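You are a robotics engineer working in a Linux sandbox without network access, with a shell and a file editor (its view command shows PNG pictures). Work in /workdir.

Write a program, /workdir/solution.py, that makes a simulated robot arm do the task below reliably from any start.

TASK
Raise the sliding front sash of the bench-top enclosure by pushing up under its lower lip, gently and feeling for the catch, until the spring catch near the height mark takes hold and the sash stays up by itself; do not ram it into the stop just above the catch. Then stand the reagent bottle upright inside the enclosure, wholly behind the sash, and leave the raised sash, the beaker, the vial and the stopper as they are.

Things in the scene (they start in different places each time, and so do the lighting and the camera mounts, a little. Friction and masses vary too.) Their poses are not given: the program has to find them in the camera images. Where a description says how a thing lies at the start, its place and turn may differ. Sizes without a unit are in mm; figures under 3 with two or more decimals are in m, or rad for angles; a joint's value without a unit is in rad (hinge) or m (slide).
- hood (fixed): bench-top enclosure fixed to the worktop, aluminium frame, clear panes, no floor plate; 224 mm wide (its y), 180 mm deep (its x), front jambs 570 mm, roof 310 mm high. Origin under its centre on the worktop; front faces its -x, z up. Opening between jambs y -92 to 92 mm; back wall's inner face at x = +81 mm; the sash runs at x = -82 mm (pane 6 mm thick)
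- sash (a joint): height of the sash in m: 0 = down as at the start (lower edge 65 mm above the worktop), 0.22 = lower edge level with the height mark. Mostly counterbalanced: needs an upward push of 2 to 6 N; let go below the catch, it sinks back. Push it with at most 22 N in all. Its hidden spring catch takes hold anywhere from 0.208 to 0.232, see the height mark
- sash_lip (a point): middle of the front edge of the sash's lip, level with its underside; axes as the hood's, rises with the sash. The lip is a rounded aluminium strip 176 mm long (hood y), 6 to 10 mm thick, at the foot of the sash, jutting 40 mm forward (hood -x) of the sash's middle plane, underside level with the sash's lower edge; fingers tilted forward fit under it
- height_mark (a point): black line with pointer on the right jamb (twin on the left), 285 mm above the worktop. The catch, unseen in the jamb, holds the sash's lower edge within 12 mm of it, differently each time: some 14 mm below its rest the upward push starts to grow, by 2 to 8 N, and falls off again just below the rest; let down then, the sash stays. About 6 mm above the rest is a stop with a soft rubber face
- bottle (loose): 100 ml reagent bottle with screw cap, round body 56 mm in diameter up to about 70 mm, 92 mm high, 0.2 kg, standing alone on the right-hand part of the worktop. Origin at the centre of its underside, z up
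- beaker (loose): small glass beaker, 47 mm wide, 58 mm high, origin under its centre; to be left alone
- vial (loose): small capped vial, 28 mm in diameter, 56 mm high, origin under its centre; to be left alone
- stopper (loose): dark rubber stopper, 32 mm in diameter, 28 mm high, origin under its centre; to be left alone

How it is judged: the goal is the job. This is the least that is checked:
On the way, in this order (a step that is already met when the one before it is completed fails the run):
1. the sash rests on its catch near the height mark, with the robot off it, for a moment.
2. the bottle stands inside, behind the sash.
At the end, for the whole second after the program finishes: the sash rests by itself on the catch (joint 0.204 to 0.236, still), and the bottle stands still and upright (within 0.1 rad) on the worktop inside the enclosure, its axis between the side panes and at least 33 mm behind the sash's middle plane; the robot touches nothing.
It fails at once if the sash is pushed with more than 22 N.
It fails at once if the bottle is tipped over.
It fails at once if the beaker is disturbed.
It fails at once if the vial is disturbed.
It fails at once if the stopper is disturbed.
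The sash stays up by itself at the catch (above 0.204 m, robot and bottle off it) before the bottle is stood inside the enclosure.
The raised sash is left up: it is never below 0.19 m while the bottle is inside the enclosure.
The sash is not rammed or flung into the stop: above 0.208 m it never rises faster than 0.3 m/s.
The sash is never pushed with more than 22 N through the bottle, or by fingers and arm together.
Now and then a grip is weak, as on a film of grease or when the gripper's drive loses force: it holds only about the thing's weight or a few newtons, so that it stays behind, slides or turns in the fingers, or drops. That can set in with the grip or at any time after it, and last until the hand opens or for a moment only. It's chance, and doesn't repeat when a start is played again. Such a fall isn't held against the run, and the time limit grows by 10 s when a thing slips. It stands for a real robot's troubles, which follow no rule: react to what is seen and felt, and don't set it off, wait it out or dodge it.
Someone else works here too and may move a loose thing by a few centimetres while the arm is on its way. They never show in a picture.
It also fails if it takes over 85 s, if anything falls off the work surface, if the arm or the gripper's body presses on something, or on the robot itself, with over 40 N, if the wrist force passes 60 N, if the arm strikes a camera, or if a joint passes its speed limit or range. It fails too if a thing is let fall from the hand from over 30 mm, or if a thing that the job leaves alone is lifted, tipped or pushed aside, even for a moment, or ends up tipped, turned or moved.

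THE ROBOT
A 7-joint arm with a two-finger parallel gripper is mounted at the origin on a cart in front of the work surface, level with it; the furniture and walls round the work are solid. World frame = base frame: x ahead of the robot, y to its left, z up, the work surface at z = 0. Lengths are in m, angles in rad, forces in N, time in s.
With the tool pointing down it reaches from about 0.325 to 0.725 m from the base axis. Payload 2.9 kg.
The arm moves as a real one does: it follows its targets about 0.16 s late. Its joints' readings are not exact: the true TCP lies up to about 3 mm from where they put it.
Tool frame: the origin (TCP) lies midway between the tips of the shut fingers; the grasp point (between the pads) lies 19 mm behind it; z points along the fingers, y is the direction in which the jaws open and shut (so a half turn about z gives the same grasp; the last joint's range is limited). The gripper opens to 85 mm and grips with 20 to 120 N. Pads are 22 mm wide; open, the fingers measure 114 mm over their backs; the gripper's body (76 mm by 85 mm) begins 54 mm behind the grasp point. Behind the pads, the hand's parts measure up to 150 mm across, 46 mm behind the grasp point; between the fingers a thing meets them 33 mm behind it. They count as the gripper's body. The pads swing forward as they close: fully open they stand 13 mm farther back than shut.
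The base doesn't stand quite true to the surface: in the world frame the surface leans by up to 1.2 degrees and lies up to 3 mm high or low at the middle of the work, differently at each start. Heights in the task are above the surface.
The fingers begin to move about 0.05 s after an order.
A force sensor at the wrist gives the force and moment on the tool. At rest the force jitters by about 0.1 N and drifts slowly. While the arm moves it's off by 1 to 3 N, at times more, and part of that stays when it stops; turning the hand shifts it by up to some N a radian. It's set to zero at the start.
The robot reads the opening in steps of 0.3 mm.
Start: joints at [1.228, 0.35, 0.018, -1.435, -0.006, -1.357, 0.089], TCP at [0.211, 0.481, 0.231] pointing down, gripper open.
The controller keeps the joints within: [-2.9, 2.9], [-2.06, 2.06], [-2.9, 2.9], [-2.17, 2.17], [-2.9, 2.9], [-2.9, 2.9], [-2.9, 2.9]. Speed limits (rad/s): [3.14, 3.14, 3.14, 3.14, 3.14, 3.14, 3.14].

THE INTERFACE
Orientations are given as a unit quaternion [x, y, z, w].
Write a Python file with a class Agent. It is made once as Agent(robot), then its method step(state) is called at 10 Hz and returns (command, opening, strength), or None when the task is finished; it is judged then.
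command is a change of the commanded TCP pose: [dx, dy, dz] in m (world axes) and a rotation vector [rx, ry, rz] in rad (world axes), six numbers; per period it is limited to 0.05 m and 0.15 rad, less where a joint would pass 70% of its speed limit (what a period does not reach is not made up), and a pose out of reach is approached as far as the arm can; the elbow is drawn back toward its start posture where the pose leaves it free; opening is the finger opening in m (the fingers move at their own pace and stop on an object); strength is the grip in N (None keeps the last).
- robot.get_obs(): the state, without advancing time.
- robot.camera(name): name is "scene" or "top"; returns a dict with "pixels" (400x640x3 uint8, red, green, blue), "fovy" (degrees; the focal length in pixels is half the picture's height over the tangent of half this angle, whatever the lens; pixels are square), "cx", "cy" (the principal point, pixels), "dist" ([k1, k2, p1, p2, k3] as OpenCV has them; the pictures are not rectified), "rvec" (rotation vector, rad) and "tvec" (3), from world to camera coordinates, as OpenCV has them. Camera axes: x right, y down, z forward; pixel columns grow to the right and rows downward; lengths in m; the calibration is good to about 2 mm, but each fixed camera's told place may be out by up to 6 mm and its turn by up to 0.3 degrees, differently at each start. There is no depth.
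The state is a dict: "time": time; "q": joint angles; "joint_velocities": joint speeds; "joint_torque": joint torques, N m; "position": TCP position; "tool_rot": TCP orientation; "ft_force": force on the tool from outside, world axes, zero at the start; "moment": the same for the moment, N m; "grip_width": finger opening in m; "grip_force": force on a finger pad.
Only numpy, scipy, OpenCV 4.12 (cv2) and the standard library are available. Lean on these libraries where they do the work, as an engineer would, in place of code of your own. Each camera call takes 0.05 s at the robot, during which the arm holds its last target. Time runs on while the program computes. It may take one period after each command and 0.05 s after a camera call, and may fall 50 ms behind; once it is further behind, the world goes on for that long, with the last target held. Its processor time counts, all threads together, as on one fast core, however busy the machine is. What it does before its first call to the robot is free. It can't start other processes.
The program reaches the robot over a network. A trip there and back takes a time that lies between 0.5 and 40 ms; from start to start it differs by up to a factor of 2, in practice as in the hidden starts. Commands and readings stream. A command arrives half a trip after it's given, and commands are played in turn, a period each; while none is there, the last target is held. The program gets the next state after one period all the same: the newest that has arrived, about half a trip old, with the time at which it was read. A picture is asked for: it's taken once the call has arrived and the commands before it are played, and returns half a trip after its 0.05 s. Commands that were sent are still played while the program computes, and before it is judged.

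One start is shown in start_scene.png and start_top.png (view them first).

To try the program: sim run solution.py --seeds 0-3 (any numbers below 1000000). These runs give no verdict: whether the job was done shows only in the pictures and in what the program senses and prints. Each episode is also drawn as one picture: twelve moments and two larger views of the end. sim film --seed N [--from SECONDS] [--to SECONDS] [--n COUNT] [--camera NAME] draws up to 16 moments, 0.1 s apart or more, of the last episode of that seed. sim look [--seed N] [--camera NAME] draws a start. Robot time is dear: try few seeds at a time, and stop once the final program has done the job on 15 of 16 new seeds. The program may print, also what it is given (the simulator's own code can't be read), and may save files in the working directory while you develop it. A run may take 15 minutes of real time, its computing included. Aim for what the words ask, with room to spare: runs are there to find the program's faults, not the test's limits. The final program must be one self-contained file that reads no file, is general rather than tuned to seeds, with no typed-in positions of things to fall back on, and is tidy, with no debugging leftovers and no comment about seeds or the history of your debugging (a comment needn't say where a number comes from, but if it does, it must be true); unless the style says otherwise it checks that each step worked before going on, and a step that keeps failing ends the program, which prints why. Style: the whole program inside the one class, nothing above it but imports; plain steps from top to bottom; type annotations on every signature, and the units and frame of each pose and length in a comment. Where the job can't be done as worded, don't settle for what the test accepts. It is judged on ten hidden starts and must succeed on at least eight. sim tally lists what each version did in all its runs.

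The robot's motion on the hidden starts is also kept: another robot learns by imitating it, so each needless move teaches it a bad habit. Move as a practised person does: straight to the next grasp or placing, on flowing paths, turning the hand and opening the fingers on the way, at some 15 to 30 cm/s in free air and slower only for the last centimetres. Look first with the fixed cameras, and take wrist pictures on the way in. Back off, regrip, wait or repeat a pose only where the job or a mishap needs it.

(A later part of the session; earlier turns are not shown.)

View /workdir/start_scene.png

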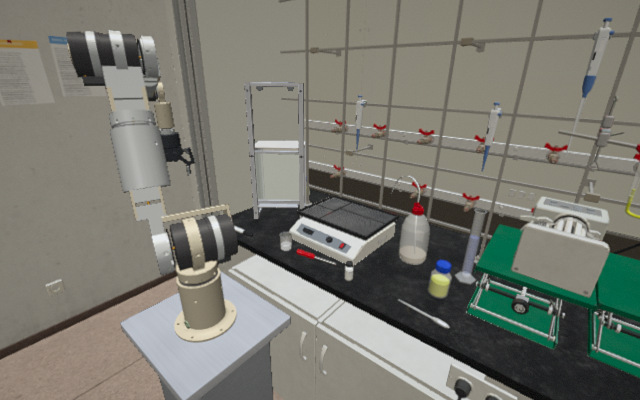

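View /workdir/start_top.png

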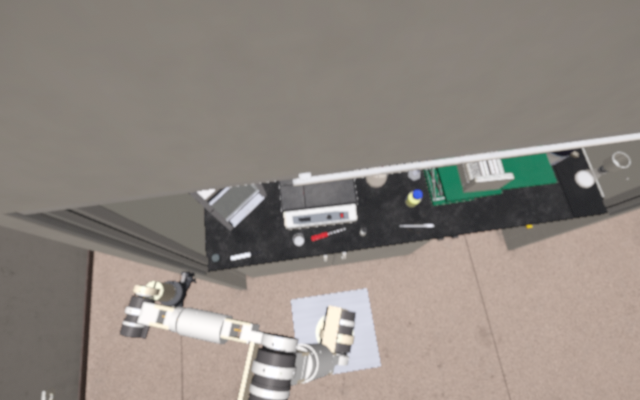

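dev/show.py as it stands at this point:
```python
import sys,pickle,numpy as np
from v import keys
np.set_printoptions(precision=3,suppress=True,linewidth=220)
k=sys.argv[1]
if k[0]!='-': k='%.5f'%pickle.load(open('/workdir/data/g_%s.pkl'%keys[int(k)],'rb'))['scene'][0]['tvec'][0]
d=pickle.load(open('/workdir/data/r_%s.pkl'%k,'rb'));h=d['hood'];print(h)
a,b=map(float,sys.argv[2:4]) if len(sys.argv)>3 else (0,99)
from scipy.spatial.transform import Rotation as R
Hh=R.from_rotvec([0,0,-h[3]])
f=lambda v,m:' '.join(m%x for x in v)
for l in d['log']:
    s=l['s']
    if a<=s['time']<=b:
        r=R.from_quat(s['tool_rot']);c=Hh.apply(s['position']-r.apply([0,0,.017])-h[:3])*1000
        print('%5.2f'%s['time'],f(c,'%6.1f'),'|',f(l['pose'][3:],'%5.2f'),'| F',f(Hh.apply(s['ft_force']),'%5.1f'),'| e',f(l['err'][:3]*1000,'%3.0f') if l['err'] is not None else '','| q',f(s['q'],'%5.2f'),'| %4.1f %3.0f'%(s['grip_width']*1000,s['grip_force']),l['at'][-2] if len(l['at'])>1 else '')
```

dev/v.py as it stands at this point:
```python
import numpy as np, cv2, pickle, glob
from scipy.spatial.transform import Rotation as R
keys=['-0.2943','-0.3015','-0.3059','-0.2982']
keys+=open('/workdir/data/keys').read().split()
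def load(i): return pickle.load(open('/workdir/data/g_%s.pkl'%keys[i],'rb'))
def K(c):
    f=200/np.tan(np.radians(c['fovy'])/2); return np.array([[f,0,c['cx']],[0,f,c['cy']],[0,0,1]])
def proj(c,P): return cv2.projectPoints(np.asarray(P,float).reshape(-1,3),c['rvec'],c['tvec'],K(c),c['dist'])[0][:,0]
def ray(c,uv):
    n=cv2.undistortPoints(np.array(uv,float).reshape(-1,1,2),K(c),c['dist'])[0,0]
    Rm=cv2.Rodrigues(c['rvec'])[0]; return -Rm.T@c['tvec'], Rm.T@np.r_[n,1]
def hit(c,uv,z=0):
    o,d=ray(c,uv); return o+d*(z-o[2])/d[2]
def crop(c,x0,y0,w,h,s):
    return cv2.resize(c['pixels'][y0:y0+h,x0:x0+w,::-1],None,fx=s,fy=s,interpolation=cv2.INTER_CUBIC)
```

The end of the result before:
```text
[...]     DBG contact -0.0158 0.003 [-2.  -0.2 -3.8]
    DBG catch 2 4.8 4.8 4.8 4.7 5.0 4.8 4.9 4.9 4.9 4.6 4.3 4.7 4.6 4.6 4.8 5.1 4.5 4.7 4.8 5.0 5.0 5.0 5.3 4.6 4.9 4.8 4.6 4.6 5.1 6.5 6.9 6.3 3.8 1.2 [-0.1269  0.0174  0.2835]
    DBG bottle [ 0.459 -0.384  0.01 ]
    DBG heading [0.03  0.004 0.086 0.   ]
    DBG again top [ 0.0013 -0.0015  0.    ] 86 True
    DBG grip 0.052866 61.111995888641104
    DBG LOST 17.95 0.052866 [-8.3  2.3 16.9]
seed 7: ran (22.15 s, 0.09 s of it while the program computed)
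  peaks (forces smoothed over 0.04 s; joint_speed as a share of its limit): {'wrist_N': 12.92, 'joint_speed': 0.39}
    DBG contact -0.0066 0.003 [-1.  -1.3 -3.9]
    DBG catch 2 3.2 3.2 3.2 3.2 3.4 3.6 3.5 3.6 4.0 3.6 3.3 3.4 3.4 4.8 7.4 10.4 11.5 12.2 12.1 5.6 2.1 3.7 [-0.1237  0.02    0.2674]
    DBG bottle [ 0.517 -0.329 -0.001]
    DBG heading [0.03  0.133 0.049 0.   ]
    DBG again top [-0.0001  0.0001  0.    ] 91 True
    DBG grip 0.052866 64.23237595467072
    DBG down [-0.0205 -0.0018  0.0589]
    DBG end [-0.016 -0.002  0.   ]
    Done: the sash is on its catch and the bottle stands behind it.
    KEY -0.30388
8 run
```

```bash
cd /workdir/dev; python3 show.py 6 7 9 | cut -c1-75; python3 show.py 6 12.5 19 | cut -c1-150; sim film --seed 6 --from 16.8 --to 18.1 --n 6 --camera scene; python3 -c "
from v import *
P=pickle.load(open('../data/p_-0.30147.pkl','rb'))
cv2.imwrite('../pics/a.png',np.hstack([crop(p[2],205,70,130,185,4) for p in P if p[0]=='scene']))"
```

View /workdir/pics/a.png

```text
[0.538 0.321 0.014 0.495]
 7.00 -126.9   16.4  264.1 |  0.28  0.80 | F  -1.5  -0.1  -4.6 | e   0   2 
 7.10 -127.1   16.3  266.1 |  0.28  0.80 | F  -1.6   0.0  -4.4 | e   0   2 
 7.20 -127.2   16.2  268.1 |  0.28  0.80 | F  -1.6  -0.2  -4.4 | e   0   2 
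 7.30 -127.4   16.1  270.0 |  0.28  0.80 | F  -1.4  -0.2  -4.9 | e   0   2 
 7.40 -128.1   15.7  271.3 |  0.28  0.80 | F  -2.4  -0.7  -6.3 | e   0   3 
 7.50 -128.7   15.3  272.8 |  0.28  0.80 | F  -5.3  -1.0  -6.7 | e   1   3 
 7.60 -129.2   15.1  274.5 |  0.28  0.80 | F  -7.7  -1.0  -6.1 | e   1   3 
 7.70 -129.4   15.0  276.5 |  0.28  0.80 | F  -8.3  -0.6  -3.6 | e   1   3 
 7.80 -128.3   15.4  279.9 |  0.28  0.80 | F  -1.3  -0.8  -1.0 | e  -0   2 
 7.90 -126.9   17.4  283.5 |  0.28  0.80 | F  -0.0   0.1   0.7 | e  -1  -1 
 8.00 -127.6   19.0  283.9 |  0.28  0.80 | F  -0.0  -0.2   0.2 | e   0  -2 
 8.10 -128.6   20.0  283.3 |  0.28  0.80 | F  -0.4   0.1   0.9 | e   1  -3 
 8.20 -131.8   18.0  278.0 |  0.28  0.80 | F  -0.3  -0.2   0.3 | e  -0  -1 
 8.30 -134.2   16.9  273.9 |  0.28  0.80 | F  -0.4   0.0  -0.3 | e  -1  -0 
 8.40 -135.3   16.2  272.0 |  0.28  0.80 | F  -0.1   0.2   0.2 | e  -1   1 
 8.50 -135.8   15.9  271.1 |  0.29  0.81 | F  -0.1   0.2   0.2 | e  -0   1 
 8.70 -136.2   15.9  270.5 |  0.30  0.82 | F   0.0   0.1   0.7 | e  -1   1 
 8.80 -136.5   15.6  270.0 |  0.32  0.85 | F   0.2   0.7   0.6 | e  -1   1 
 8.90 -138.8   13.8  267.2 |  0.34  0.90 | F  -0.3  -0.3   0.7 | e  -2   3 
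 9.00 -143.3   14.6  260.8 |  0.36  0.96 | F   0.4   0.3   1.0 | e  -2   2 
[0.538 0.321 0.014 0.495]
12.55 -444.8 -563.6  101.7 |  0.00  0.80 | F  -0.1  -0.1   0.6 | e  -1   0  -2 | q -0.83  0.49 -0.28 -1.80  1.21 -0.85 -1.90 | 84.9   0 grasp:151
12.65 -436.2 -568.3   92.1 |  0.00  0.80 | F  -0.4  -0.2   0.7 | e  -1   0  -2 | q -0.84  0.51 -0.25 -1.80  1.22 -0.83 -1.91 | 84.9   0 grasp:151
12.75 -427.8 -572.9   82.3 |  0.00  0.80 | F  -1.0   0.2   0.4 | e  -1   0  -2 | q -0.85  0.53 -0.22 -1.79  1.23 -0.80 -1.92 | 84.9   0 grasp:151
12.85 -419.6 -577.3   72.6 |  0.00  0.80 | F  -0.8   0.4   0.0 | e  -1   0  -2 | q -0.85  0.55 -0.19 -1.79  1.25 -0.78 -1.93 | 84.9   0 grasp:151
12.95 -412.2 -581.0   63.8 |  0.00  0.80 | F   0.0  -0.4   0.3 | e  -2   0  -1 | q -0.86  0.57 -0.17 -1.78  1.26 -0.76 -1.94 | 84.9   0 grasp:151
13.05 -407.0 -583.7   57.4 |  0.00  0.80 | F   0.4  -0.6  -0.7 | e  -1  -0  -2 | q -0.86  0.58 -0.15 -1.78  1.26 -0.74 -1.94 | 84.9   0 grasp:152
13.15 -404.2 -585.3   53.9 |  0.00  0.80 | F   0.4   0.0  -0.1 | e  -1   0  -1 | q -0.87  0.58 -0.13 -1.78  1.26 -0.73 -1.95 | 84.9   0 grasp:154
13.25 -402.8 -586.7   53.1 |  0.00  0.80 | F  -0.2  -0.2  -0.0 | e  -2   1  -2 | q -0.88  0.59 -0.12 -1.78  1.26 -0.72 -1.95 | 79.3   0 grasp:154
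13.35 -402.2 -587.5   52.6 |  0.00  0.80 | F  -0.2  -0.3   0.2 | e  -3   1  -1 | q -0.89  0.59 -0.10 -1.78  1.26 -0.71 -1.94 | 65.9   0 grasp:154
13.45 -402.6 -588.6   52.4 |  0.00  0.80 | F  -2.8   0.2   1.5 | e  -3   2  -1 | q -0.90  0.58 -0.09 -1.77  1.25 -0.71 -1.93 | 52.9  63 grasp:154
13.55 -402.3 -588.9   52.3 |  0.00  0.80 | F  -3.1   1.3  10.2 | e  -4   2  -1 | q -0.90  0.58 -0.08 -1.77  1.25 -0.70 -1.93 | 52.9  61 carry:174
13.65 -402.2 -589.0   52.4 |  0.00  0.80 | F  -2.0   1.1   6.3 | e  -4   2  -1 | q -0.91  0.58 -0.07 -1.78  1.24 -0.70 -1.92 | 52.9  61 carry:174
13.75 -402.8 -588.0   52.7 |  0.00  0.80 | F   0.0  -0.5  -2.3 | e  -3   2  -0 | q -0.92  0.58 -0.07 -1.78  1.23 -0.70 -1.92 | 52.9  63 carry:174
13.85 -403.1 -586.4   57.4 |  0.00  0.80 | F   0.1  -0.3  -2.3 | e  -2   1   0 | q -0.92  0.57 -0.06 -1.78  1.21 -0.70 -1.90 | 52.9  63 carry:174
13.95 -404.7 -586.6   67.6 |  0.00  0.80 | F  -0.4  -0.2  -2.2 | e  -1   2  -1 | q -0.92  0.54 -0.06 -1.78  1.19 -0.70 -1.87 | 52.9  63 carry:174
14.05 -404.4 -584.4   82.2 |  0.00  0.80 | F   0.2  -0.2  -2.6 | e  -1   0  -1 | q -0.91  0.51 -0.06 -1.78  1.16 -0.71 -1.83 | 52.9  63 carry:174
14.15 -404.7 -581.2  101.0 |  0.00  0.80 | F   0.2   0.2  -1.3 | e  -1  -0  -1 | q -0.90  0.47 -0.07 -1.78  1.12 -0.73 -1.78 | 52.9  63 carry:174
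14.25 -407.0 -576.3  120.6 |  0.00  0.80 | F  -0.1  -0.6  -1.6 | e  -2   0   0 | q -0.90  0.43 -0.07 -1.79  1.08 -0.74 -1.73 | 52.9  63 carry:174
14.35 -409.7 -569.5  136.7 |  0.00  0.80 | F  -0.5  -0.2  -1.0 | e  -1   0  -1 | q -0.89  0.39 -0.08 -1.79  1.05 -0.76 -1.69 | 52.9  63 carry:174
14.45 -411.7 -561.8  148.5 |  0.01  0.81 | F  -0.7   0.8  -1.9 | e  -2  -0  -0 | q -0.89  0.36 -0.08 -1.81  1.03 -0.77 -1.66 | 52.9  63 carry:174
14.55 -410.2 -551.7  157.5 |  0.01  0.81 | F  -0.7  -0.8  -1.5 | e  -2  -0   1 | q -0.88  0.32 -0.08 -1.83  1.01 -0.77 -1.64 | 52.9  63 carry:174
14.65 -404.5 -538.4  164.8 |  0.01  0.82 | F  -0.8  -0.9  -1.8 | e  -2  -1   0 | q -0.86  0.29 -0.08 -1.85  0.99 -0.76 -1.60 | 52.9  63 carry:174
14.75 -395.4 -523.6  170.7 |  0.02  0.83 | F  -1.0  -0.4  -1.7 | e  -0   1   0 | q -0.83  0.25 -0.08 -1.88  0.97 -0.74 -1.56 | 52.9  63 carry:174
14.85 -381.7 -507.2  175.0 |  0.02  0.84 | F  -1.1  -0.2  -1.9 | e  -1  -1  -0 | q -0.78  0.21 -0.07 -1.91  0.95 -0.71 -1.51 | 52.9  63 carry:174
14.95 -365.1 -489.0  177.7 |  0.02  0.84 | F  -1.1  -0.2  -2.1 | e   0   1   0 | q -0.74  0.18 -0.06 -1.94  0.92 -0.68 -1.45 | 52.9  63 carry:174
15.05 -347.4 -471.9  179.5 |  0.03  0.85 | F  -0.9  -0.1  -1.5 | e  -1   0  -0 | q -0.69  0.15 -0.05 -1.97  0.89 -0.64 -1.38 | 52.9  63 carry:174
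15.15 -329.8 -454.8  180.3 |  0.03  0.86 | F   0.7   0.5  -1.7 | e  -1  -1  -0 | q -0.63  0.12 -0.03 -1.99  0.86 -0.60 -1.31 | 52.9  63 carry:174
15.25 -312.6 -438.4  180.7 |  0.04  0.87 | F   0.2   0.3  -2.1 | e  -1  -1   0 | q -0.58  0.10 -0.01 -2.01  0.82 -0.56 -1.22 | 52.9  63 carry:174
15.35 -295.6 -422.0  180.8 |  0.06  0.87 | F  -0.4  -0.1  -1.5 | e  -0  -1   0 | q -0.53  0.08  0.00 -2.03  0.77 -0.52 -1.13 | 52.9  63 carry:174
15.45 -278.9 -405.3  181.0 |  0.08  0.88 | F  -0.9   0.2  -2.5 | e   0  -1   0 | q -0.47  0.07  0.02 -2.05  0.72 -0.49 -1.04 | 52.9  63 carry:174
15.55 -262.2 -387.8  181.4 |  0.11  0.89 | F  -0.2   0.0  -2.6 | e   0  -2   0 | q -0.42  0.06  0.04 -2.06  0.66 -0.46 -0.95 | 52.9  63 carry:174
15.65 -245.7 -369.2  182.1 |  0.14  0.89 | F   0.2   0.3  -1.6 | e   1  -0   0 | q -0.36  0.05  0.05 -2.07  0.61 -0.44 -0.86 | 52.9  63 carry:174
15.75 -230.1 -350.1  183.1 |  0.18  0.89 | F   0.1  -0.3  -1.9 | e   1   2   0 | q -0.32  0.04  0.07 -2.08  0.57 -0.42 -0.79 | 52.9  63 carry:174
15.85 -217.1 -332.2  184.3 |  0.23  0.90 | F  -0.1  -0.7  -2.2 | e   0  -2  -0 | q -0.27  0.03  0.08 -2.09  0.53 -0.42 -0.74 | 52.9  63 carry:174
15.95 -205.2 -314.0  185.8 |  0.28  0.90 | F  -0.7   0.4  -1.9 | e   0  -1  -0 | q -0.24  0.02  0.10 -2.09  0.50 -0.42 -0.71 | 52.9  63 carry:174
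16.05 -194.5 -296.9  188.3 |  0.34  0.90 | F  -0.1   0.3  -1.0 | e  -1  -1  -1 | q -0.21  0.02  0.11 -2.09  0.49 -0.42 -0.70 | 52.9  63 carry:174
16.15 -187.2 -279.6  189.5 |  0.40  0.90 | F  -0.7   0.2  -1.5 | e  -0   1  -0 | q -0.18  0.01  0.11 -2.09  0.49 -0.43 -0.72 | 52.9  63 carry:174
16.25 -182.3 -261.9  190.0 |  0.47  0.90 | F   0.1  -0.4  -1.8 | e   1  -1   1 | q -0.16  0.00  0.12 -2.09  0.51 -0.45 -0.76 | 52.9  63 carry:174
16.35 -179.2 -243.6  190.1 |  0.53  0.90 | F  -0.6   0.2  -2.3 | e   3   1   4 | q -0.14 -0.00  0.12 -2.09  0.54 -0.48 -0.81 | 52.9  63 carry:174
16.45 -175.3 -225.3  191.9 |  0.60  0.90 | F   0.5   0.2  -1.6 | e   3  -0   4 | q -0.12 -0.01  0.12 -2.09  0.57 -0.51 -0.88 | 52.9  63 carry:174
16.55 -172.2 -208.2  194.1 |  0.66  0.90 | F   0.4  -0.3  -1.3 | e   2  -1   4 | q -0.10 -0.01  0.11 -2.09  0.60 -0.55 -0.94 | 52.9  63 carry:174
16.65 -169.8 -191.6  195.5 |  0.72  0.91 | F   0.3  -1.1  -1.4 | e   2   0   4 | q -0.09 -0.02  0.11 -2.08  0.62 -0.58 -0.99 | 52.9  63 carry:174
16.75 -167.6 -175.1  196.2 |  0.77  0.91 | F   0.1  -0.6  -2.3 | e   2   2   4 | q -0.06 -0.02  0.11 -2.08  0.64 -0.60 -1.04 | 52.9  63 carry:174
16.85 -165.3 -158.3  196.2 |  0.82  0.92 | F   0.5   0.5  -1.2 | e   3   1   3 | q -0.04 -0.02  0.11 -2.07  0.65 -0.62 -1.07 | 52.9  63 carry:174
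16.95 -161.8 -141.7  197.0 |  0.86  0.93 | F  -0.3  -0.4  -0.9 | e   2  -0   1 | q -0.01 -0.02  0.11 -2.07  0.66 -0.64 -1.09 | 52.9  63 carry:174
17.05 -157.5 -123.9  196.2 |  0.90  0.94 | F  -0.9  -0.7  -1.7 | e  -0   1  -1 | q  0.01 -0.02  0.12 -2.07  0.66 -0.64 -1.10 | 52.9  63 carry:174
17.15 -153.3 -103.8  193.0 |  0.93  0.96 | F   0.1  -0.0  -1.8 | e  -1  -0  -2 | q  0.04 -0.01  0.14 -2.07  0.66 -0.64 -1.10 | 52.9  63 carry:174
17.25 -149.0  -83.3  188.6 |  0.95  0.97 | F  -0.2   0.4  -1.5 | e  -2  -1  -3 | q  0.08  0.00  0.15 -2.07  0.65 -0.64 -1.09 | 52.9  63 carry:174
picture: /workdir/dev/pics/part_0_6.png
```

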